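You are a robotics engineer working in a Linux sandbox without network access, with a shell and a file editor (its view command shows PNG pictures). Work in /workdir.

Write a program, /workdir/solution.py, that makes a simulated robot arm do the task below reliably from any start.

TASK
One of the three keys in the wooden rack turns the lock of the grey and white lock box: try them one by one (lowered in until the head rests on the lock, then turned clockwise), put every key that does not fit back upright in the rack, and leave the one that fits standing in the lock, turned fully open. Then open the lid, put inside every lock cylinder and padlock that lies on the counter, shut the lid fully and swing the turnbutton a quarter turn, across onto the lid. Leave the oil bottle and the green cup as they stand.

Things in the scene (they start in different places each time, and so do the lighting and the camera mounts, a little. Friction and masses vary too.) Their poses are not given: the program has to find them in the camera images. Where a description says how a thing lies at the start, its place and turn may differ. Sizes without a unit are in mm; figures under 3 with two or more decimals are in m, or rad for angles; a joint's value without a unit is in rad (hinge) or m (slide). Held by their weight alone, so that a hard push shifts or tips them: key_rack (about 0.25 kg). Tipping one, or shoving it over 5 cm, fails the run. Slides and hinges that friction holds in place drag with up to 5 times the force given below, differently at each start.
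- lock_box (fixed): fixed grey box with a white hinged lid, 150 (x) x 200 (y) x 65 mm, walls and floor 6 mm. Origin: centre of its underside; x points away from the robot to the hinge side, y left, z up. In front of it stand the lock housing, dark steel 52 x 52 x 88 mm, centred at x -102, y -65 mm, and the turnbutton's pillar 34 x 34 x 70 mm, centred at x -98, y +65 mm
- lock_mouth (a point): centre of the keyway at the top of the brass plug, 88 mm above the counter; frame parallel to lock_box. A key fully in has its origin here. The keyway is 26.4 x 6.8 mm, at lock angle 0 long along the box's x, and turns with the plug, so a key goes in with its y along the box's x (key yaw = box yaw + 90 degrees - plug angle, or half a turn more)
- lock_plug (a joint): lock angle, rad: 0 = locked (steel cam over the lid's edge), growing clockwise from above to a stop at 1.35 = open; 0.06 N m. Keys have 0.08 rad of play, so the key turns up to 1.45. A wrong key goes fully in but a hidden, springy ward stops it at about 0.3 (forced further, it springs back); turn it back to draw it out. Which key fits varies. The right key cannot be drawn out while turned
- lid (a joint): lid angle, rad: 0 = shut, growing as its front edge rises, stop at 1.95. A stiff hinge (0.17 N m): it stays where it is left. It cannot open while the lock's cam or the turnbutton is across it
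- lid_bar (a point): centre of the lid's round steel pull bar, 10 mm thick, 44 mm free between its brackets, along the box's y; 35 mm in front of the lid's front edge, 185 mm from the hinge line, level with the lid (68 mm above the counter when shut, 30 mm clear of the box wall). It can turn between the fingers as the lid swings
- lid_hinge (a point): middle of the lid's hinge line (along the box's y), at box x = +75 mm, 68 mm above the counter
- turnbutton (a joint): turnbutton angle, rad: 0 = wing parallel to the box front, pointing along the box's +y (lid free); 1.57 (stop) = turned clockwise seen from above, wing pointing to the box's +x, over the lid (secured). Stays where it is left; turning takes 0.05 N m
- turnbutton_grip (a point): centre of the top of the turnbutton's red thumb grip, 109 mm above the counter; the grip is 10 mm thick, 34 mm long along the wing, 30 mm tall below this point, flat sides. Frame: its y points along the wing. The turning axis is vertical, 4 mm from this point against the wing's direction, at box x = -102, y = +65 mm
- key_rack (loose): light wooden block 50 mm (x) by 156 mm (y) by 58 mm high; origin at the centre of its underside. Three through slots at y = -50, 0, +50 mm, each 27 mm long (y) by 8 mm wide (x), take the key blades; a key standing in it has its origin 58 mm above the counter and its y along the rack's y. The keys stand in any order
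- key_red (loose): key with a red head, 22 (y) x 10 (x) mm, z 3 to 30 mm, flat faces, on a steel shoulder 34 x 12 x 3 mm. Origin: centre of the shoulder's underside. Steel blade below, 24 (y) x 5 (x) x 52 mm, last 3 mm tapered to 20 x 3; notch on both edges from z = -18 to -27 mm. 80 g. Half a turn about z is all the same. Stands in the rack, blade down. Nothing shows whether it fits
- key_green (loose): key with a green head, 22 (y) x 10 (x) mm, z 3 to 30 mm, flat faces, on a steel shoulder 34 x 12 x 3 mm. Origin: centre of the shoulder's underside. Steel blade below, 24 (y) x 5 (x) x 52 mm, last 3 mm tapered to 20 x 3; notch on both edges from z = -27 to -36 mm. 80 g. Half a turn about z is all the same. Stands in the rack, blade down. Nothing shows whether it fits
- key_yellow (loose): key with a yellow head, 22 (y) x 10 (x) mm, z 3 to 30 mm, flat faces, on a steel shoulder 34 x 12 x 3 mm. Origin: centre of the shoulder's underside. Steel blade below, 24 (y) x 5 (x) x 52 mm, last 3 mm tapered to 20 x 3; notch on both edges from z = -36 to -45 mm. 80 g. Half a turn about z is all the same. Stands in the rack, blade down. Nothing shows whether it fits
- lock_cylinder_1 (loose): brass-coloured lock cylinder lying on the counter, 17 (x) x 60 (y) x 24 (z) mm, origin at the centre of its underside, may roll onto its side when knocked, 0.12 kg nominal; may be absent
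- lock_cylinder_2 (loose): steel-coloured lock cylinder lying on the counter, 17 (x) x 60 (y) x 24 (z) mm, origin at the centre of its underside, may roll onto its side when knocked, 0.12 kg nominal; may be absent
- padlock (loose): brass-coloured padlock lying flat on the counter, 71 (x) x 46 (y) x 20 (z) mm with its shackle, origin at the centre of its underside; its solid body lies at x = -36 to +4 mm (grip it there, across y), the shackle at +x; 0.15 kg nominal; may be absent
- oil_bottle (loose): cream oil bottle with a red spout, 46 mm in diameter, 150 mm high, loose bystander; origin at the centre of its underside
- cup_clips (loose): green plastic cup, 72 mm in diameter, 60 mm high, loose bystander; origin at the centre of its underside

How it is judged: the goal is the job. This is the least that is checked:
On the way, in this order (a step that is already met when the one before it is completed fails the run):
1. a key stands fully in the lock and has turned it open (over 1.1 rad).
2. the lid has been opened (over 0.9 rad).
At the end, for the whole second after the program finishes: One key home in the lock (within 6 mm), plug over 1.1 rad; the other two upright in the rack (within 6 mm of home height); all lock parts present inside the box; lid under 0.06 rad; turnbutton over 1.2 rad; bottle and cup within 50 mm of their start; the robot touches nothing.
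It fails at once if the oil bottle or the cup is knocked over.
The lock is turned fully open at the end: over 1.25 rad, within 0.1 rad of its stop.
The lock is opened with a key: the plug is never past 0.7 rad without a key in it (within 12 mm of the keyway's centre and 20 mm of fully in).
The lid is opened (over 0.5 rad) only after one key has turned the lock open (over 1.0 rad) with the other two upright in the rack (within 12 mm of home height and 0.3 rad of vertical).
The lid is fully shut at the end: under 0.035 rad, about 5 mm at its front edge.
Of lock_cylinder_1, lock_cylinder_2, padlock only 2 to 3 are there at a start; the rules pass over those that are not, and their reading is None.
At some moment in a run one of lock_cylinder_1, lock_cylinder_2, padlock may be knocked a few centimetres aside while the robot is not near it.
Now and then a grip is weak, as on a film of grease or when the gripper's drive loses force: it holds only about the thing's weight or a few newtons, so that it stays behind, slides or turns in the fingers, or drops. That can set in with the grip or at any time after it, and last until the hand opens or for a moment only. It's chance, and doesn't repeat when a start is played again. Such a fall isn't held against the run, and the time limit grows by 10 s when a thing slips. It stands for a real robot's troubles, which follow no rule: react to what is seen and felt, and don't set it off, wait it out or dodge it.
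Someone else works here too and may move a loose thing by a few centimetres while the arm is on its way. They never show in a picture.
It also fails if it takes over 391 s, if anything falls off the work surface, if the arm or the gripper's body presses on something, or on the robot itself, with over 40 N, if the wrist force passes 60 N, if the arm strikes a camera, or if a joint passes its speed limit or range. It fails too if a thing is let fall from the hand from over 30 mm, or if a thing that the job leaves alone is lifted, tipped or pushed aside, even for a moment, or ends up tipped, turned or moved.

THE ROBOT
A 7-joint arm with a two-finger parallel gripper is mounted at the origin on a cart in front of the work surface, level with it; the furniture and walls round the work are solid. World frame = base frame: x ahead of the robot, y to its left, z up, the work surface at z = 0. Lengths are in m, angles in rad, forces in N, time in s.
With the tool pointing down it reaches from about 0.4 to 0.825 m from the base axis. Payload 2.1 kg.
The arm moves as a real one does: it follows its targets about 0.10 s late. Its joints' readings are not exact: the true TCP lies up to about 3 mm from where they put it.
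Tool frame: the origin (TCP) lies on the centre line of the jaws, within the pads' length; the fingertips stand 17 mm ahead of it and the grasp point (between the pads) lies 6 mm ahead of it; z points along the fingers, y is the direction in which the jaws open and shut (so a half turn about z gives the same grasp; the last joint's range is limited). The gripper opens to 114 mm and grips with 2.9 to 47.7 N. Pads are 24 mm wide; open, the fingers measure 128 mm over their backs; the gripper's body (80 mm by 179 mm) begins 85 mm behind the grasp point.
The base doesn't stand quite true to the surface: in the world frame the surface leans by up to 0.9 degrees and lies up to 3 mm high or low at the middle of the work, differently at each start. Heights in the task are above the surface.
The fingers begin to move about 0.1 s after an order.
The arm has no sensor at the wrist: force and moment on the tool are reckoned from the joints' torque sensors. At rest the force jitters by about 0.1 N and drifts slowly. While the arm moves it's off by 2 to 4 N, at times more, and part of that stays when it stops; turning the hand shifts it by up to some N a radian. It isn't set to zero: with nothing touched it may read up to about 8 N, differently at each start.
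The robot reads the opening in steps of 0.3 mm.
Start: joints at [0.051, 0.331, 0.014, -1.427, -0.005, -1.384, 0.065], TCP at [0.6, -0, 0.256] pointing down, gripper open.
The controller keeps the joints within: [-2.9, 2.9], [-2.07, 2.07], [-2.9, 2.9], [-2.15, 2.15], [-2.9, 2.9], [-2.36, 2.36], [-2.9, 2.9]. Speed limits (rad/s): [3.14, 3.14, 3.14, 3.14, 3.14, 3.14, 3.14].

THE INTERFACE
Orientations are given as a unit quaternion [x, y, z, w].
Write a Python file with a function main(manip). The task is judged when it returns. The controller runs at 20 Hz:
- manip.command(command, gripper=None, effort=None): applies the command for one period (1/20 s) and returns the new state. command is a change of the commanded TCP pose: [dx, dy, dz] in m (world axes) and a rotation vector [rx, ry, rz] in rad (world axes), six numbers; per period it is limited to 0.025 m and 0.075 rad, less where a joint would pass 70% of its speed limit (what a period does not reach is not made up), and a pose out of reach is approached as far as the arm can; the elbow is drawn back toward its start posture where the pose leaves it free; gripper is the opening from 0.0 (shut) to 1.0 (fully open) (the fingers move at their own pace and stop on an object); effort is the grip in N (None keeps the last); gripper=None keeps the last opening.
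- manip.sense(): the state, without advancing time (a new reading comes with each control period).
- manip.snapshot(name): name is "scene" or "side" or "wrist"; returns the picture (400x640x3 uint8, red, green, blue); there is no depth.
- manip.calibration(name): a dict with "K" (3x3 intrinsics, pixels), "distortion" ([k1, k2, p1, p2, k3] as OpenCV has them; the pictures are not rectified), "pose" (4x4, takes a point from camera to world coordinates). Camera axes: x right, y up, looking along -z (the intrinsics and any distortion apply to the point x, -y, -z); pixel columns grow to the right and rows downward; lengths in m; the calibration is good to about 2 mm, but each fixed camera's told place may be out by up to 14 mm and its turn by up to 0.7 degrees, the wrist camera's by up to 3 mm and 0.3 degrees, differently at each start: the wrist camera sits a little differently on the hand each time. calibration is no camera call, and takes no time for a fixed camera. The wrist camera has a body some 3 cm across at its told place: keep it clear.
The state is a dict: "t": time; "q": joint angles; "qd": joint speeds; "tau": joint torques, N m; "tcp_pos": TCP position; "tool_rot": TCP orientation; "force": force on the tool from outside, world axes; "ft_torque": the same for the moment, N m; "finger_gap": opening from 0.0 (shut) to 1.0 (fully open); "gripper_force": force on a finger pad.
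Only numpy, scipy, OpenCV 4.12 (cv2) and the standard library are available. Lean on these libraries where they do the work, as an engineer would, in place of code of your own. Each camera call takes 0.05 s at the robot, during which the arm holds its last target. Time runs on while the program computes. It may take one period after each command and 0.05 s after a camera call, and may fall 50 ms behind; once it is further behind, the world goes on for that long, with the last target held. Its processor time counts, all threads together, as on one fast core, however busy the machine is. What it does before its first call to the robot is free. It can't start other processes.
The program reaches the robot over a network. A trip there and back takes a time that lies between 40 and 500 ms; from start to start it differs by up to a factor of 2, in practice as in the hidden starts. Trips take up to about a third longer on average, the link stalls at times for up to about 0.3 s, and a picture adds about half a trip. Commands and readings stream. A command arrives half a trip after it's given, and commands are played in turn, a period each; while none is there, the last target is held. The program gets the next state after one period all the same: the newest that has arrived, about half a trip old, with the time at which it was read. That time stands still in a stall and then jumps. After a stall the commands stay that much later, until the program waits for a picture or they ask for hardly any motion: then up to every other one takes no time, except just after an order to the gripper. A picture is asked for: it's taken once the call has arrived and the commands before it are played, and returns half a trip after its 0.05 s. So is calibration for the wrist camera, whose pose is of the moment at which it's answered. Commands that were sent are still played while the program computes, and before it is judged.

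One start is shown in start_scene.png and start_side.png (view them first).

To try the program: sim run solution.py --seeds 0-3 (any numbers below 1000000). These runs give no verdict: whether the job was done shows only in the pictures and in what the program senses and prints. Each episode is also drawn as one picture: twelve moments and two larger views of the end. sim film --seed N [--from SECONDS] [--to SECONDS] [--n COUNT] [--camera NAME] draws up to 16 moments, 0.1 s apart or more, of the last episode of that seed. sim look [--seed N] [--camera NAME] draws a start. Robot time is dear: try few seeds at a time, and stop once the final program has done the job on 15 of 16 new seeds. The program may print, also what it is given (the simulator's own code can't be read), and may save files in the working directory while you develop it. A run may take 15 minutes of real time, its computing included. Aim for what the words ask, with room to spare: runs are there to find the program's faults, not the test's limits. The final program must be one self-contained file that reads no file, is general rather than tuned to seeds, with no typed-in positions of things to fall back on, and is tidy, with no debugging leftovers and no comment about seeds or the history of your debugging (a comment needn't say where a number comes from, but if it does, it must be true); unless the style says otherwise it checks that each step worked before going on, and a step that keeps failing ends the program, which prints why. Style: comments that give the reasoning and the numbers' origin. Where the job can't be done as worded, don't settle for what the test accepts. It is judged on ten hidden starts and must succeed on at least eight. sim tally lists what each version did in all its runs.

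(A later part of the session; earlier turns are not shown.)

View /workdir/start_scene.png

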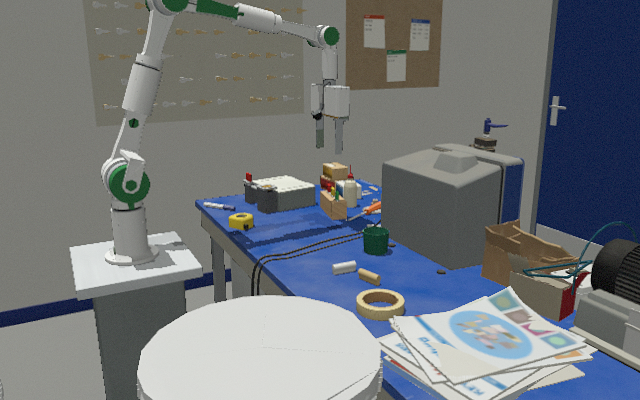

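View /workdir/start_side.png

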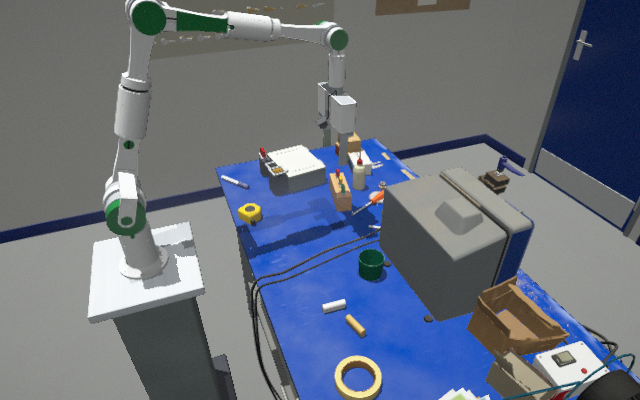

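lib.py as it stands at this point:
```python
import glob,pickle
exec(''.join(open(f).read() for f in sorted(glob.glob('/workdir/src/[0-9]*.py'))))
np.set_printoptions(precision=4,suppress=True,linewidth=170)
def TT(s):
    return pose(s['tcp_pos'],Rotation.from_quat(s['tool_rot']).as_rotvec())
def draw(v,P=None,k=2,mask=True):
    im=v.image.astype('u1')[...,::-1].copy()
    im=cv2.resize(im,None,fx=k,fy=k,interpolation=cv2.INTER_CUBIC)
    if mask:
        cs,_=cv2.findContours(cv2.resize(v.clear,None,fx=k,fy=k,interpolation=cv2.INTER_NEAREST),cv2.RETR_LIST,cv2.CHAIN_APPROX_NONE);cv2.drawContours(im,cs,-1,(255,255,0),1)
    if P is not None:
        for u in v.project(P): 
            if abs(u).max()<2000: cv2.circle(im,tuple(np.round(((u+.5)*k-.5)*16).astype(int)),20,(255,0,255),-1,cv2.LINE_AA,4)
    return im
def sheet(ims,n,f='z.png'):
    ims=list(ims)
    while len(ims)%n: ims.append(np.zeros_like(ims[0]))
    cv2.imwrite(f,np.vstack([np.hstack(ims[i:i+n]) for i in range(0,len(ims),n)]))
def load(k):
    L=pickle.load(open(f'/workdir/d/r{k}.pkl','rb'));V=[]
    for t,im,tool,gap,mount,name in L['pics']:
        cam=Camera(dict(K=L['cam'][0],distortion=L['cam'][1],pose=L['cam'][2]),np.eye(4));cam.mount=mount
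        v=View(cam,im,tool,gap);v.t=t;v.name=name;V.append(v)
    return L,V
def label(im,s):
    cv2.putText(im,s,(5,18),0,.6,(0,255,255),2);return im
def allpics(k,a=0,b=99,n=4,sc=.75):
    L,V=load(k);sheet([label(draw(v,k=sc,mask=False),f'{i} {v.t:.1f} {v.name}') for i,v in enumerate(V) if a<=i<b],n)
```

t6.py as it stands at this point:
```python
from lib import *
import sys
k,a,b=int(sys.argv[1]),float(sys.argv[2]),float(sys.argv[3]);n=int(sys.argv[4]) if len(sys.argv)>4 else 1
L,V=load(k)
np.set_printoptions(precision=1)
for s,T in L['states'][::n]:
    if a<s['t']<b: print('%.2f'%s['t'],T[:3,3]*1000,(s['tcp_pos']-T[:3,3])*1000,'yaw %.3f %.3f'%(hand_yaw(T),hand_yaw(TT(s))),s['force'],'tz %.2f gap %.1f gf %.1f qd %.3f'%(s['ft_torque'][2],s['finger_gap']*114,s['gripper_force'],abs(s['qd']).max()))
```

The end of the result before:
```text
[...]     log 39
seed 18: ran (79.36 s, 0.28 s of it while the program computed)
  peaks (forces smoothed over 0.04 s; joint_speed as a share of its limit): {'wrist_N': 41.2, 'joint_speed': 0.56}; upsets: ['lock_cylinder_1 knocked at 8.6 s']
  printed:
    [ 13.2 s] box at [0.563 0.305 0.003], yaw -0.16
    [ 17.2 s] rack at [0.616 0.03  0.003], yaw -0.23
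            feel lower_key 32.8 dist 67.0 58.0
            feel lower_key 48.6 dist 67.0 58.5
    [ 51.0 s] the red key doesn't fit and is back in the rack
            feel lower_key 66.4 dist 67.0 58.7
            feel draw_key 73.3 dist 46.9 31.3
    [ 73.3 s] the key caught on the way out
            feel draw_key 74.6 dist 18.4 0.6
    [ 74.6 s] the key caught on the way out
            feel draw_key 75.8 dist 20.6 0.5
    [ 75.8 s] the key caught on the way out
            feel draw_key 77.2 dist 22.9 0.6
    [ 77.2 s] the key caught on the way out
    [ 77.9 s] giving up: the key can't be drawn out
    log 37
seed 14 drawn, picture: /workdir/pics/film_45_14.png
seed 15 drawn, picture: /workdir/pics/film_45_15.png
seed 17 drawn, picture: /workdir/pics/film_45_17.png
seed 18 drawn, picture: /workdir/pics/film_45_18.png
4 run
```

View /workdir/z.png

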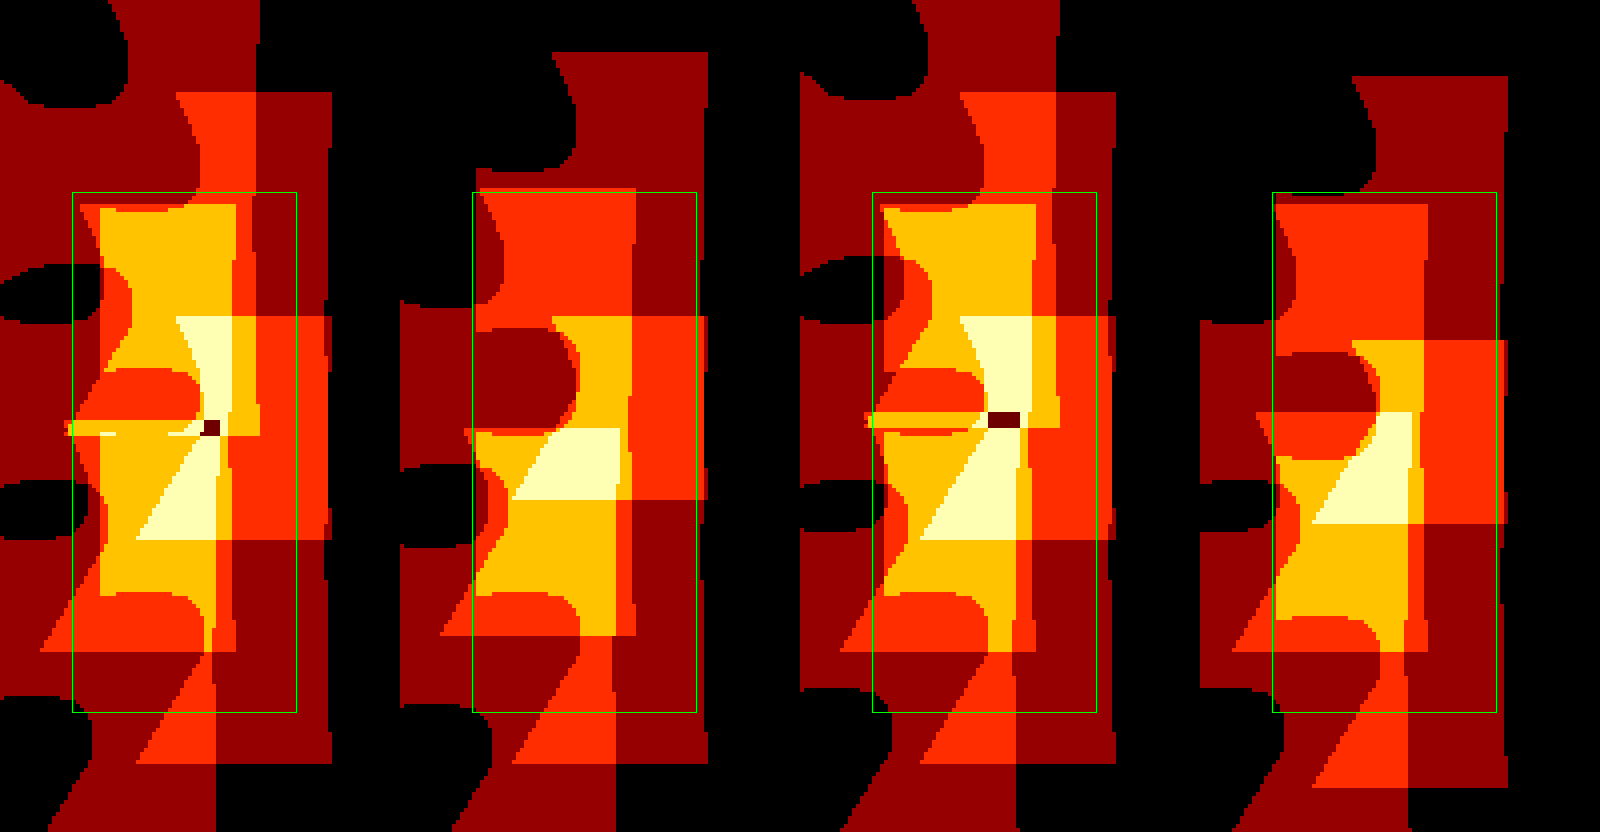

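```bash
cd /workdir && python3 -c "
from lib import *
L,V=load(39)
sheet([label(draw(v,k=1),str(len(V)-5+i)) for i,v in enumerate(V[-5:])],3)
"; python3 t6.py 37 60 78 3; python3 t6.py 27 68.5 74 3
```

View /workdir/z.png

```text
60.04 [449.9 245.7 190.7] [ 12.1 -12.8   2.1] yaw -0.144 -0.044 [ 0.2 -2.6 -0.9] tz 0.25 gap 9.8 gf 47.0 qd 0.857
60.22 [448.  248.3 190.7] [ 5.2 -4.2  2.1] yaw -0.161 -0.129 [ 0.1 -3.7  0.9] tz 0.33 gap 9.8 gf 47.0 qd 0.449
60.37 [447.9 248.5 190.7] [1.8 0.  1.9] yaw -0.163 -0.159 [-1.1 -2.6 -1.7] tz 0.39 gap 9.8 gf 47.0 qd 0.135
60.52 [447.9 248.5 190.7] [0.6 0.3 1. ] yaw -0.163 -0.165 [-0.3 -1.6 -1.8] tz 0.19 gap 9.8 gf 47.0 qd 0.010
60.65 [447.9 248.5 190.7] [ 0.4 -0.1  0.5] yaw -0.163 -0.166 [-0.9 -1.4 -1.2] tz 0.24 gap 9.8 gf 47.0 qd 0.016
60.81 [447.9 248.5 190.7] [ 0.4 -0.4  0.3] yaw -0.163 -0.165 [-0.8 -1.4 -1.5] tz 0.24 gap 9.8 gf 47.0 qd 0.015
60.97 [447.9 248.5 190.7] [-0.   0.2  0.1] yaw -0.163 -0.163 [-0.5 -1.5 -1.2] tz 0.22 gap 9.8 gf 47.0 qd 0.008
61.11 [447.9 248.5 190.7] [-0.1  0.3 -0. ] yaw -0.163 -0.163 [-1.  -1.8 -0.6] tz 0.30 gap 9.8 gf 47.0 qd 0.005
61.58 [447.9 249.7 188. ] [ 0.  -1.1  2.7] yaw -0.163 -0.163 [-1.3 -1.3 -1.2] tz 0.31 gap 9.8 gf 47.0 qd 0.002
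61.73 [447.9 255.5 175.1] [ 0.2 -6.7 15.4] yaw -0.165 -0.162 [-1.8 -1.2 -1. ] tz 0.37 gap 9.8 gf 47.0 qd 0.049
61.87 [447.9 256.7 172.5] [ 0.5 -5.4 10.7] yaw -0.165 -0.165 [ 0.9 -2.   1.2] tz 0.01 gap 9.8 gf 47.0 qd 0.169
62.02 [447.9 256.7 172.5] [ 0.3 -0.6  1.1] yaw -0.165 -0.165 [-1.2 -1.5  0.6] tz 0.28 gap 9.8 gf 47.0 qd 0.026
62.17 [447.9 256.7 172.5] [ 0.3 -0.3  0.4] yaw -0.165 -0.165 [-0.4 -2.1  1.3] tz 0.26 gap 9.8 gf 47.0 qd 0.006
62.32 [447.9 256.7 172.5] [ 0.4 -0.4  0.2] yaw -0.165 -0.166 [-0.8 -1.9  2.5] tz 0.30 gap 9.8 gf 47.0 qd 0.008
62.48 [447.9 256.7 170.4] [ 0.2 -0.1  2.2] yaw -0.165 -0.165 [-0.1 -1.5  2.8] tz 0.16 gap 9.8 gf 47.0 qd 0.008
62.62 [447.9 256.7 167.3] [0.1 0.1 4.5] yaw -0.165 -0.165 [-0.2 -0.7  2. ] tz 0.07 gap 9.8 gf 47.0 qd 0.037
62.77 [448.  256.7 164.2] [-0.1  0.1  4.6] yaw -0.165 -0.165 [-0.5 -0.6  1.2] tz 0.14 gap 9.8 gf 47.0 qd 0.046
62.92 [448.  256.7 161.1] [-0.2  0.3  4.6] yaw -0.165 -0.164 [ 0.3 -2.7  0.7] tz 0.19 gap 9.8 gf 47.0 qd 0.047
63.06 [448.  256.7 158. ] [-0.3  0.4  4.9] yaw -0.165 -0.164 [-0.2 -1.1  0.8] tz 0.11 gap 9.8 gf 47.0 qd 0.043
63.22 [448.1 256.7 154.9] [-0.4  0.6  4.8] yaw -0.165 -0.164 [ 0.1 -1.6  0.8] tz 0.12 gap 9.8 gf 47.0 qd 0.045
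63.38 [448.1 256.8 151.8] [-0.3  0.5  4.6] yaw -0.165 -0.164 [ 0.1  0.2 -0.2] tz -0.00 gap 9.8 gf 47.0 qd 0.046
63.52 [448.2 256.8 148.7] [-0.2  0.3  4.6] yaw -0.165 -0.164 [-1.  -2.   1.5] tz 0.30 gap 9.8 gf 47.0 qd 0.045
63.67 [448.2 256.8 145.6] [-0.1  0.1  4.8] yaw -0.165 -0.165 [-1.2 -2.3  1.4] tz 0.38 gap 9.8 gf 47.0 qd 0.045
63.83 [448.2 256.8 142.5] [-0.  -0.   4.6] yaw -0.165 -0.165 [-0.9 -1.5  1. ] tz 0.30 gap 9.8 gf 47.0 qd 0.046
63.98 [448.3 256.8 139.4] [-0.  -0.   4.6] yaw -0.165 -0.165 [-2.2 -2.3  0.6] tz 0.54 gap 9.8 gf 47.0 qd 0.047
64.12 [448.3 256.8 136.3] [-0.1 -0.   4.8] yaw -0.165 -0.165 [-2.  -2.4  0.2] tz 0.49 gap 9.8 gf 47.0 qd 0.047
64.28 [448.3 256.8 133.2] [-0.1  0.   4.6] yaw -0.165 -0.165 [-1.8 -1.3  1.2] tz 0.38 gap 9.8 gf 47.0 qd 0.044
64.31 [448.4 256.9 130.1] [-0.1  0.   7. ] yaw -0.165 -0.165 [-2.4 -1.9  1.6] tz 0.51 gap 9.8 gf 47.0 qd 0.047
64.58 [448.4 256.9 129. ] [-0.1 -0.1  3.2] yaw -0.165 -0.165 [-3.1 -2.6  1.5] tz 0.67 gap 9.8 gf 47.0 qd 0.008
64.72 [448.4 256.9 125.9] [-0.1 -0.1  5. ] yaw -0.165 -0.165 [-2.6 -3.1  0.9] tz 0.66 gap 9.8 gf 47.0 qd 0.043
64.87 [448.5 256.9 122.8] [-0.2 -0.2  6. ] yaw -0.165 -0.165 [-0.3 -1.5  0.8] tz 0.15 gap 9.8 gf 47.0 qd 0.028
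65.03 [448.5 256.9 119.7] [-0.2 -0.   6. ] yaw -0.165 -0.165 [-1.6 -1.  -0.1] tz 0.31 gap 9.8 gf 47.0 qd 0.046
65.14 [448.5 256.9 118.5] [-0.1 -0.   4.8] yaw -0.165 -0.165 [-1.8 -0.7  1.2] tz 0.32 gap 9.8 gf 47.0 qd 0.045
65.33 [448.5 256.9 117.2] [-0.2 -0.1  2.5] yaw -0.165 -0.165 [-1.3 -0.4  2.8] tz 0.26 gap 9.8 gf 47.0 qd 0.028
65.47 [448.5 256.9 116. ] [-0.2 -0.1  2.4] yaw -0.165 -0.165 [-2.6 -0.7  1.3] tz 0.42 gap 9.8 gf 47.0 qd 0.017
65.61 [448.6 256.9 114.8] [-0.2 -0.1  2.6] yaw -0.165 -0.165 [-2.1 -0.7  1.7] tz 0.38 gap 9.8 gf 47.0 qd 0.019
65.77 [448.6 256.9 113.5] [-0.2 -0.1  2.5] yaw -0.165 -0.165 [-1.7 -1.2  0.7] tz 0.34 gap 9.8 gf 47.0 qd 0.019
65.91 [448.6 256.9 112.3] [-0.2 -0.1  2.6] yaw -0.165 -0.165 [-1.3 -1.9  1. ] tz 0.34 gap 9.8 gf 47.0 qd 0.018
66.08 [448.6 256.9 111. ] [-0.2 -0.1  3.2] yaw -0.165 -0.165 [-0.8 -1.3  3.8] tz 0.19 gap 9.8 gf 47.0 qd 0.003
66.22 [448.6 256.9 109.8] [-0.2 -0.1  4.3] yaw -0.165 -0.164 [-3.  -1.9  9.1] tz 0.19 gap 9.8 gf 47.0 qd 0.002
66.36 [448.6 256.9 108.5] [-0.2 -0.1  5.5] yaw -0.165 -0.164 [-4.1 -2.5 13.2] tz 0.15 gap 9.8 gf 47.0 qd 0.002
66.36 [448.6 256.9 114.6] [-0.2 -0.1 -0.6] yaw -0.165 -0.164 [-4.1 -2.5 13.2] tz 0.15 gap 9.8 gf 47.0 qd 0.002
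66.67 [448.6 256.9 114.6] [-0.2 -0.1 -0.7] yaw -0.183 -0.164 [-6.3 -3.7 20.7] tz 0.12 gap 9.8 gf 47.0 qd 0.004
66.82 [448.6 257.  114.6] [-0.2 -0.2 -0.6] yaw -0.241 -0.163 [-2.  -2.3 11.7] tz -0.01 gap 9.8 gf 47.0 qd 0.054
66.96 [448.6 257.2 114.6] [-0.3 -0.4 -0.5] yaw -0.337 -0.163 [-0.1  0.4  9.5] tz -0.07 gap 9.8 gf 47.0 qd 0.043
67.12 [448.7 257.3 114.6] [-0.3 -0.3 -0.5] yaw -0.452 -0.188 [-0.2 -1.   6.7] tz 0.07 gap 9.8 gf 47.0 qd 0.315
67.27 [448.8 257.5 114.6] [-0.6 -0.5 -0.5] yaw -0.558 -0.256 [-1.   0.6  5.5] tz 0.17 gap 9.8 gf 47.0 qd 0.420
67.42 [448.8 257.6 114.6] [-0.6 -0.4 -0.5] yaw -0.630 -0.358 [-0.8 -0.2  5.7] tz 0.26 gap 9.8 gf 47.0 qd 0.718
67.54 [448.9 257.6 114.6] [-0.6 -0.3 -0.5] yaw -0.660 -0.447 [-0.8 -1.2  6. ] tz 0.52 gap 9.8 gf 47.0 qd 0.627
67.72 [448.9 257.6 114.6] [-0.5 -0.1 -0.5] yaw -0.663 -0.545 [-0.9 -0.8  3.7] tz 1.10 gap 10.1 gf 47.4 qd 0.467
67.88 [448.9 257.6 114.6] [-0.5  0.  -0.5] yaw -0.663 -0.600 [ 1.2 -0.8  5.4] tz 1.00 gap 10.3 gf 48.0 qd 0.330
68.00 [448.9 257.6 114.6] [-0.5  0.1 -0.5] yaw -0.663 -0.631 [ 2.5 -2.7  3.9] tz 0.96 gap 10.3 gf 48.6 qd 0.136
68.17 [448.9 257.6 114.6] [-0.4  0.1 -0.5] yaw -0.663 -0.648 [ 2.2 -2.3  3.8] tz 1.01 gap 10.6 gf 48.9 qd 0.048
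68.17 [448.9 257.6 114.6] [-0.4  0.1 -0.5] yaw -0.663 -0.648 [ 2.2 -2.3  3.7] tz 1.01 gap 10.6 gf 48.9 qd 0.047
68.47 [448.9 257.6 114.6] [-0.4  0.  -0.4] yaw -0.663 -0.667 [ 1.5 -2.6  4. ] tz 0.62 gap 10.9 gf 47.7 qd 0.023
68.62 [448.9 257.6 114.6] [-0.4  0.  -0.4] yaw -0.662 -0.665 [ 1.3 -2.1  5.5] tz 0.58 gap 10.9 gf 47.7 qd 0.019
68.78 [448.9 257.6 114.6] [-0.4  0.1 -0.4] yaw -0.650 -0.665 [ 1.3 -2.1  5.1] tz 0.57 gap 10.9 gf 47.5 qd 0.018
68.92 [448.8 257.5 114.6] [-0.3  0.1 -0.4] yaw -0.606 -0.665 [ 0.8 -2.4  4.7] tz 0.62 gap 10.9 gf 47.5 qd 0.016
69.07 [448.8 257.4 114.6] [-0.2  0.3 -0.4] yaw -0.526 -0.664 [ 0.8 -2.5  4.4] tz 0.56 gap 10.9 gf 47.5 qd 0.023
69.22 [448.7 257.3 114.6] [-0.1  0.4 -0.3] yaw -0.420 -0.641 [-0.5 -2.1  3.5] tz 0.53 gap 10.6 gf 46.9 qd 0.244
69.38 [448.6 257.1 114.6] [-0.2  0.5 -0.3] yaw -0.305 -0.591 [-2.  -2.7  3.2] tz 0.65 gap 10.3 gf 46.3 qd 0.425
69.51 [448.6 257.  114.6] [-0.3  0.5 -0.3] yaw -0.199 -0.523 [-1.9 -2.8  4.3] tz 0.39 gap 10.1 gf 46.1 qd 0.585
69.64 [448.6 256.8 114.6] [-0.6  0.5 -0.3] yaw -0.119 -0.433 [-1.7 -1.4  3.9] tz 0.07 gap 9.8 gf 46.8 qd 0.581
69.82 [448.5 256.8 114.6] [-0.6  0.5 -0.3] yaw -0.075 -0.313 [-3.  -2.7  5.5] tz 0.24 gap 9.8 gf 46.8 qd 0.694
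69.96 [448.5 256.8 114.6] [-0.7  0.3 -0.3] yaw -0.063 -0.220 [-0.5 -1.8  3.6] tz -0.22 gap 9.8 gf 46.8 qd 0.562
70.12 [448.5 256.8 114.6] [-0.7  0.1 -0.3] yaw -0.073 -0.143 [-4.1 -0.7  3.3] tz 0.22 gap 9.8 gf 46.8 qd 0.319
70.27 [448.6 256.9 114.6] [-0.8 -0.  -0.3] yaw -0.135 -0.096 [-3.  -1.4  3.6] tz 0.11 gap 9.8 gf 46.8 qd 0.202
70.42 [448.6 256.9 114.6] [-0.8 -0.1 -0.3] yaw -0.163 -0.078 [-3.9 -1.3  3.3] tz 0.14 gap 9.8 gf 46.8 qd 0.021
70.57 [448.6 256.9 114.6] [-0.8  0.  -0.3] yaw -0.163 -0.095 [-4.1 -1.7  0.9] tz 0.42 gap 9.8 gf 46.8 qd 0.339
70.72 [448.6 256.9 114.6] [-0.8  0.4 -0.1] yaw -0.163 -0.150 [-2.  -1.6 -1.3] tz 0.34 gap 9.8 gf 46.8 qd 0.204
70.87 [448.6 256.9 114.6] [-0.9 -0.1 -0. ] yaw -0.163 -0.162 [-1.8 -0.7 -0.7] tz 0.21 gap 9.8 gf 46.8 qd 0.019
71.02 [448.6 256.9 114.6] [-0.9 -0.5 -0.3] yaw -0.163 -0.163 [-1.1 -1.4 -0.9] tz 0.14 gap 9.8 gf 46.8 qd 0.012
71.16 [448.6 256.9 115.6] [-0.9 -0.5 -1.4] yaw -0.163 -0.164 [-2.  -1.6 -0.7] tz 0.20 gap 9.8 gf 46.8 qd 0.012
71.33 [448.5 256.9 118.7] [-0.8 -0.4 -4.5] yaw -0.163 -0.163 [-2.9 -2.  -0.6] tz 0.23 gap 9.8 gf 46.8 qd 0.008
71.47 [448.5 256.9 121.8] [-0.7 -0.2 -7.5] yaw -0.163 -0.163 [-3.  -2.1 -0.9] tz 0.27 gap 9.8 gf 46.8 qd 0.007
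71.59 [448.4 256.9 124.9] [ -0.6   0.2 -10. ] yaw -0.163 -0.162 [-4.6 -2.  -2.3] tz 0.54 gap 9.8 gf 46.8 qd 0.037
71.76 [448.4 256.9 128. ] [ -0.5   0.2 -10.5] yaw -0.163 -0.162 [-3.  -0.5 -1.1] tz 0.21 gap 9.8 gf 46.8 qd 0.049
71.92 [448.4 256.8 131.1] [-0.5  0.2 -9.3] yaw -0.163 -0.163 [-5.4  0.1 -2. ] tz 0.41 gap 9.8 gf 46.8 qd 0.046
72.06 [448.3 256.8 134.2] [-0.5  0.3 -9.1] yaw -0.163 -0.163 [-5.   0.1 -3.2] tz 0.37 gap 9.8 gf 46.8 qd 0.047
72.22 [448.3 256.8 137.3] [-0.4  0.3 -8.4] yaw -0.163 -0.163 [-4.4 -1.1 -2.1] tz 0.38 gap 9.8 gf 46.8 qd 0.046
72.38 [448.3 256.8 140.4] [-0.4  0.3 -8.3] yaw -0.163 -0.163 [-3.9 -0.6 -3.2] tz 0.20 gap 9.8 gf 46.8 qd 0.045
72.52 [448.2 256.8 143.6] [-0.4  0.2 -8.5] yaw -0.163 -0.163 [-3.7 -2.1 -2.9] tz 0.29 gap 9.8 gf 46.8 qd 0.046
72.67 [448.2 256.8 146.7] [-0.3  0.2 -8.5] yaw -0.163 -0.162 [-4.2 -0.7 -2.7] tz 0.20 gap 9.8 gf 46.8 qd 0.044
72.83 [448.1 256.8 149.8] [-0.1  0.1 -8.2] yaw -0.163 -0.162 [-4.  -0.3 -2.2] tz 0.18 gap 9.8 gf 46.8 qd 0.035
72.97 [448.1 256.8 152.9] [ 1.  -0.3 -7.9] yaw -0.163 -0.162 [-2.4 -0.9 -5.6] tz 0.10 gap 9.8 gf 46.8 qd 0.019
73.12 [448.1 256.7 156. ] [  1.   -0.4 -10.6] yaw -0.163 -0.156 [  0.1  -0.1 -15. ] tz 0.06 gap 9.8 gf 46.8 qd 0.065
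73.26 [448.1 256.8 151.6] [ 0.9 -0.6 -5.6] yaw -0.163 -0.160 [  3.7   0.9 -27.3] tz 0.20 gap 9.8 gf 46.8 qd 0.024
73.42 [447.8 256.9 143.5] [-0.2 -0.5 11.6] yaw -0.163 -0.162 [-2.4 -2.2  0.3] tz 0.17 gap 9.8 gf 47.0 qd 0.131
73.57 [447.6 256.9 143.1] [ 1.4 -0.  17.3] yaw -0.163 -0.165 [-2.9  0.6 -3.4] tz 0.18 gap 9.8 gf 47.0 qd 0.016
73.72 [447.6 256.9 143.1] [ 1.7  0.5 11.1] yaw -0.163 -0.163 [-7.2 -3.1 16.8] tz 0.32 gap 9.8 gf 47.0 qd 0.039
73.87 [447.6 256.9 143.1] [ 1.7  0.6 10.6] yaw -0.163 -0.163 [-10.6  -3.8  25.8] tz 0.27 gap 9.8 gf 47.0 qd 0.007
74.03 [447.6 256.9 144.1] [1.7 0.6 9.5] yaw -0.163 -0.163 [-10.9  -4.   25.8] tz 0.29 gap 9.8 gf 47.0 qd 0.005
74.17 [447.6 256.9 147.2] [1.8 0.6 6.4] yaw -0.163 -0.163 [-10.9  -3.9  25.3] tz 0.29 gap 9.8 gf 47.0 qd 0.002
74.32 [447.5 256.9 150.3] [1.7 0.5 3.4] yaw -0.163 -0.163 [-8.2 -2.9 20.1] tz 0.20 gap 9.8 gf 47.0 qd 0.004
74.47 [447.5 256.8 153.4] [1.6 0.5 0.7] yaw -0.163 -0.163 [-5.6 -1.9 11. ] tz 0.36 gap 9.8 gf 47.0 qd 0.013
74.62 [447.6 256.9 149.2] [1.4 0.4 5.4] yaw -0.163 -0.163 [-2.7 -0.7  3.4] tz 0.30 gap 9.8 gf 47.0 qd 0.013
74.76 [448.6 256.7 141.3] [ 0.2 -0.4 13.6] yaw -0.163 -0.163 [-1.   0.2  1.4] tz 0.11 gap 9.8 gf 47.0 qd 0.011
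74.92 [448.8 256.7 140.9] [ 0.5  0.3 12.6] yaw -0.163 -0.168 [-11.   -2.6  30.8] tz -0.01 gap 9.8 gf 47.0 qd 0.008
75.08 [448.8 256.7 140.9] [ 0.6  0.4 12.3] yaw -0.163 -0.167 [-13.4  -3.6  33.6] tz 0.04 gap 9.8 gf 47.1 qd 0.003
75.22 [448.8 256.7 140.9] [ 0.6  0.4 12.2] yaw -0.163 -0.167 [-13.5  -3.2  33.2] tz 0.02 gap 9.8 gf 47.1 qd 0.001
75.38 [448.8 256.7 144. ] [0.7 0.4 9.1] yaw -0.163 -0.167 [-13.5  -3.2  33.5] tz 0.02 gap 9.8 gf 47.1 qd 0.002
75.50 [448.8 256.7 147.1] [0.7 0.4 6. ] yaw -0.163 -0.167 [-13.3  -3.1  33. ] tz 0.02 gap 9.8 gf 47.1 qd 0.003
75.67 [448.7 256.7 150.2] [0.6 0.2 3.2] yaw -0.163 -0.167 [-9.7 -1.6 22.8] tz 0.03 gap 9.8 gf 47.0 qd 0.010
75.80 [448.7 256.7 153.3] [0.5 0.1 0.4] yaw -0.163 -0.167 [-7.2 -1.  15.4] tz 0.06 gap 9.8 gf 47.0 qd 0.012
75.95 [448.6 256.7 140.1] [ 0.5 -0.1 14.1] yaw -0.163 -0.167 [-4.3 -0.7  7.8] tz 0.12 gap 9.8 gf 47.0 qd 0.015
76.11 [447.7 256.9 138.6] [ 1.7  0.1 14.9] yaw -0.163 -0.167 [-12.4  -3.6  32.3] tz 0.17 gap 9.8 gf 47.0 qd 0.025
76.27 [447.7 256.9 138.6] [ 1.5  0.1 14.6] yaw -0.163 -0.167 [-13.3  -5.   33.2] tz 0.14 gap 9.8 gf 47.1 qd 0.026
76.42 [447.7 256.9 138.6] [ 1.5  0.1 14.5] yaw -0.163 -0.167 [-13.   -5.6  33.7] tz 0.11 gap 9.8 gf 47.1 qd 0.002
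76.58 [447.7 256.9 139.6] [ 1.5  0.1 13.4] yaw -0.163 -0.167 [-12.9  -5.5  33.5] tz 0.08 gap 9.8 gf 47.1 qd 0.001
76.72 [447.6 256.9 142.7] [ 1.5  0.1 10.3] yaw -0.163 -0.167 [-12.8  -5.7  33.5] tz 0.08 gap 9.8 gf 47.1 qd 0.002
76.88 [447.6 256.9 145.8] [1.5 0.1 7.2] yaw -0.163 -0.167 [-11.4  -5.2  32.2] tz 0.08 gap 9.8 gf 47.0 qd 0.023
77.03 [447.6 256.9 148.9] [1.6 0.1 4.3] yaw -0.163 -0.167 [-8.9 -4.7 25.7] tz 0.10 gap 9.8 gf 47.0 qd 0.006
77.17 [447.5 256.9 152. ] [ 1.5 -0.   1.6] yaw -0.163 -0.166 [-6.5 -3.6 17.5] tz 0.20 gap 9.8 gf 47.0 qd 0.013
77.31 [447.7 256.9 138.3] [ 1.2 -0.2 15.7] yaw -0.163 -0.166 [-3.8 -3.2 10.2] tz 0.23 gap 9.8 gf 47.0 qd 0.014
77.47 [447.7 256.9 136.3] [ 1.3 -0.1 17.5] yaw -0.163 -0.166 [-8.2 -4.5 27.1] tz 0.26 gap 9.8 gf 47.0 qd 0.028
77.60 [447.7 256.9 136.3] [ 1.4 -0.  16.8] yaw -0.163 -0.167 [-13.2  -5.9  34.8] tz 0.13 gap 9.8 gf 47.1 qd 0.041
77.74 [447.7 256.9 136.3] [ 1.5  0.1 16.6] yaw -0.163 -0.168 [-14.7  -6.4  39.4] tz 0.09 gap 9.8 gf 47.1 qd 0.004
68.61 [473.2 210.6 114.5] [-0.6 -0.2 -0.3] yaw -0.005 0.003 [-0.1 -0.3  6.8] tz 0.08 gap 9.8 gf 46.9 qd 0.001
68.75 [473.2 210.7 114.5] [-0.6 -0.  -0.3] yaw -0.053 -0.023 [0.5 0.2 5.3] tz 0.13 gap 9.8 gf 46.8 qd 0.341
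68.91 [473.2 210.7 114.5] [-0.6  0.5 -0.2] yaw -0.055 -0.073 [0.8 0.6 1.3] tz 0.06 gap 9.8 gf 46.8 qd 0.100
69.05 [473.2 210.7 114.5] [-0.7  0.2 -0.2] yaw -0.055 -0.073 [0.6 1.2 0. ] tz -0.06 gap 9.8 gf 46.8 qd 0.043
69.20 [473.2 210.7 114.5] [-0.7  0.1 -0.1] yaw -0.055 -0.065 [0.4 1.5 1. ] tz -0.06 gap 9.8 gf 46.8 qd 0.032
69.35 [473.2 210.7 114.5] [-0.7  0.4 -0.1] yaw -0.055 -0.060 [0.1 0.6 1.4] tz -0.00 gap 9.8 gf 46.9 qd 0.017
69.51 [473.2 210.7 114.5] [-0.7  0.6 -0. ] yaw -0.055 -0.057 [-1.2  0.4  1.2] tz -0.06 gap 9.8 gf 46.9 qd 0.010
69.65 [473.2 210.7 116.8] [-0.7  0.5 -2.4] yaw -0.055 -0.056 [-1.9  0.8  1.6] tz -0.13 gap 9.8 gf 46.9 qd 0.007
69.81 [473.2 210.7 120.2] [-0.8  0.1 -5.8] yaw -0.055 -0.055 [-1.   1.   1.8] tz -0.12 gap 9.8 gf 46.8 qd 0.027
69.95 [473.2 210.7 123.7] [-0.8 -0.5 -7.7] yaw -0.055 -0.055 [-0.7  0.4  0.9] tz -0.05 gap 9.8 gf 46.9 qd 0.070
70.10 [473.3 210.7 127.2] [-0.8 -0.5 -6.3] yaw -0.055 -0.055 [ 0.3 -1.  -1.7] tz 0.22 gap 9.8 gf 46.9 qd 0.070
70.25 [473.3 210.8 130.6] [-0.8 -0.5 -5.2] yaw -0.055 -0.055 [ 1.5 -0.  -0.5] tz 0.21 gap 9.8 gf 46.9 qd 0.055
70.40 [473.3 210.8 134.1] [-0.7 -0.5 -4.9] yaw -0.055 -0.055 [-0.8 -0.5 -1.2] tz 0.07 gap 9.8 gf 46.9 qd 0.051
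70.56 [473.3 210.8 137.5] [-0.2 -0.3 -4.5] yaw -0.055 -0.055 [ 0.2 -0.5 -1. ] tz 0.11 gap 9.8 gf 46.8 qd 0.037
70.71 [473.3 210.8 141. ] [ 0.7 -0.2 -5. ] yaw -0.055 -0.056 [ 0.3 -1.  -6.2] tz 0.13 gap 9.8 gf 46.8 qd 0.008
70.85 [473.3 210.8 144.5] [-0.1 -0.8 -7.8] yaw -0.055 -0.059 [  2.1   1.8 -13.9] tz -0.06 gap 9.8 gf 46.9 qd 0.516
71.00 [473.3 210.8 135.9] [-0.5  0.6  8.9] yaw -0.055 -0.052 [-2.1 -1.5 -0.6] tz 0.03 gap 9.8 gf 46.8 qd 0.038
71.14 [472.7 210.8 133.9] [ 0.3  0.7 10.5] yaw -0.055 -0.055 [-3.2 -2.3  2.6] tz 0.19 gap 9.8 gf 46.9 qd 0.134
71.30 [472.7 210.8 133.9] [0.2 0.6 3.4] yaw -0.055 -0.055 [-2.2  0.1  3.5] tz 0.00 gap 9.8 gf 46.9 qd 0.060
71.46 [472.7 210.8 133.9] [1.4 0.1 1.6] yaw -0.055 -0.056 [-2.2  0.9  2.9] tz -0.11 gap 9.8 gf 46.9 qd 0.007
71.60 [472.7 210.8 133.9] [1.3 0.4 1.1] yaw -0.055 -0.055 [-1.5 -0.   3.3] tz -0.13 gap 9.8 gf 46.8 qd 0.007
71.76 [472.7 210.8 133.9] [1.3 0.4 0.7] yaw -0.055 -0.055 [-0.7 -0.   2.8] tz -0.06 gap 9.8 gf 46.8 qd 0.003
71.90 [472.7 210.8 133.9] [1.3 0.3 0.3] yaw -0.055 -0.055 [-0.6 -0.2  2.9] tz -0.04 gap 9.8 gf 46.8 qd 0.008
72.03 [472.7 210.8 133.9] [1.3 0.2 0.2] yaw -0.055 -0.056 [-0.6  0.   2.2] tz -0.04 gap 9.8 gf 46.8 qd 0.003
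72.20 [472.7 210.8 137.4] [ 1.3 -0.  -3.4] yaw -0.055 -0.056 [-0.4 -0.1  2.4] tz -0.03 gap 9.8 gf 46.8 qd 0.002
72.35 [472.7 210.8 140.8] [-0.4 -0.7 -6.8] yaw -0.055 -0.056 [1.6 0.  0.6] tz 0.20 gap 9.8 gf 46.9 qd 0.050
72.48 [472.7 210.8 144.3] [-0.8 -0.6 -7.7] yaw -0.055 -0.056 [ 1.4  0.  -1.1] tz 0.09 gap 9.8 gf 46.8 qd 0.069
72.65 [472.8 210.9 147.7] [-0.7 -0.5 -6. ] yaw -0.055 -0.055 [ 2.1 -1.   0.1] tz 0.27 gap 9.8 gf 46.8 qd 0.059
72.81 [472.8 210.9 151.2] [-0.7 -0.4 -5. ] yaw -0.055 -0.055 [ 1.3 -0.2  0.6] tz 0.14 gap 9.8 gf 46.8 qd 0.053
72.96 [472.8 210.9 154.7] [-0.6 -0.1 -4.7] yaw -0.055 -0.055 [ 0.6  0.6 -0.8] tz -0.00 gap 9.8 gf 46.8 qd 0.048
73.10 [472.8 210.9 158.1] [-0.4  0.  -4.7] yaw -0.055 -0.055 [ 1.9 -0.4 -2. ] tz 0.25 gap 9.8 gf 46.8 qd 0.050
73.23 [472.8 210.9 161.6] [-0.3  0.1 -5. ] yaw -0.055 -0.055 [ 1.6 -0.6 -2.2] tz 0.23 gap 9.8 gf 46.8 qd 0.050
73.40 [472.8 210.9 162.3] [-0.2  0.1 -1.8] yaw -0.055 -0.055 [ 0.1 -0.2 -0.1] tz 0.05 gap 9.8 gf 46.8 qd 0.048
73.53 [472.8 210.9 162.3] [0. 0. 0.] yaw -0.055 -0.055 [ 0.9  0.8 -0.5] tz 0.03 gap 9.8 gf 46.8 qd 0.009
73.69 [472.9 210.9 162.7] [-0.1  0.  -0.3] yaw -0.055 -0.055 [ 1.1  0.1 -0.8] tz 0.11 gap 9.8 gf 46.8 qd 0.001
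73.85 [472.9 211.  174.2] [ -0.2  -0.1 -11.8] yaw -0.055 -0.055 [ 1.2  0.1 -0.4] tz 0.10 gap 9.8 gf 46.8 qd 0.025
```

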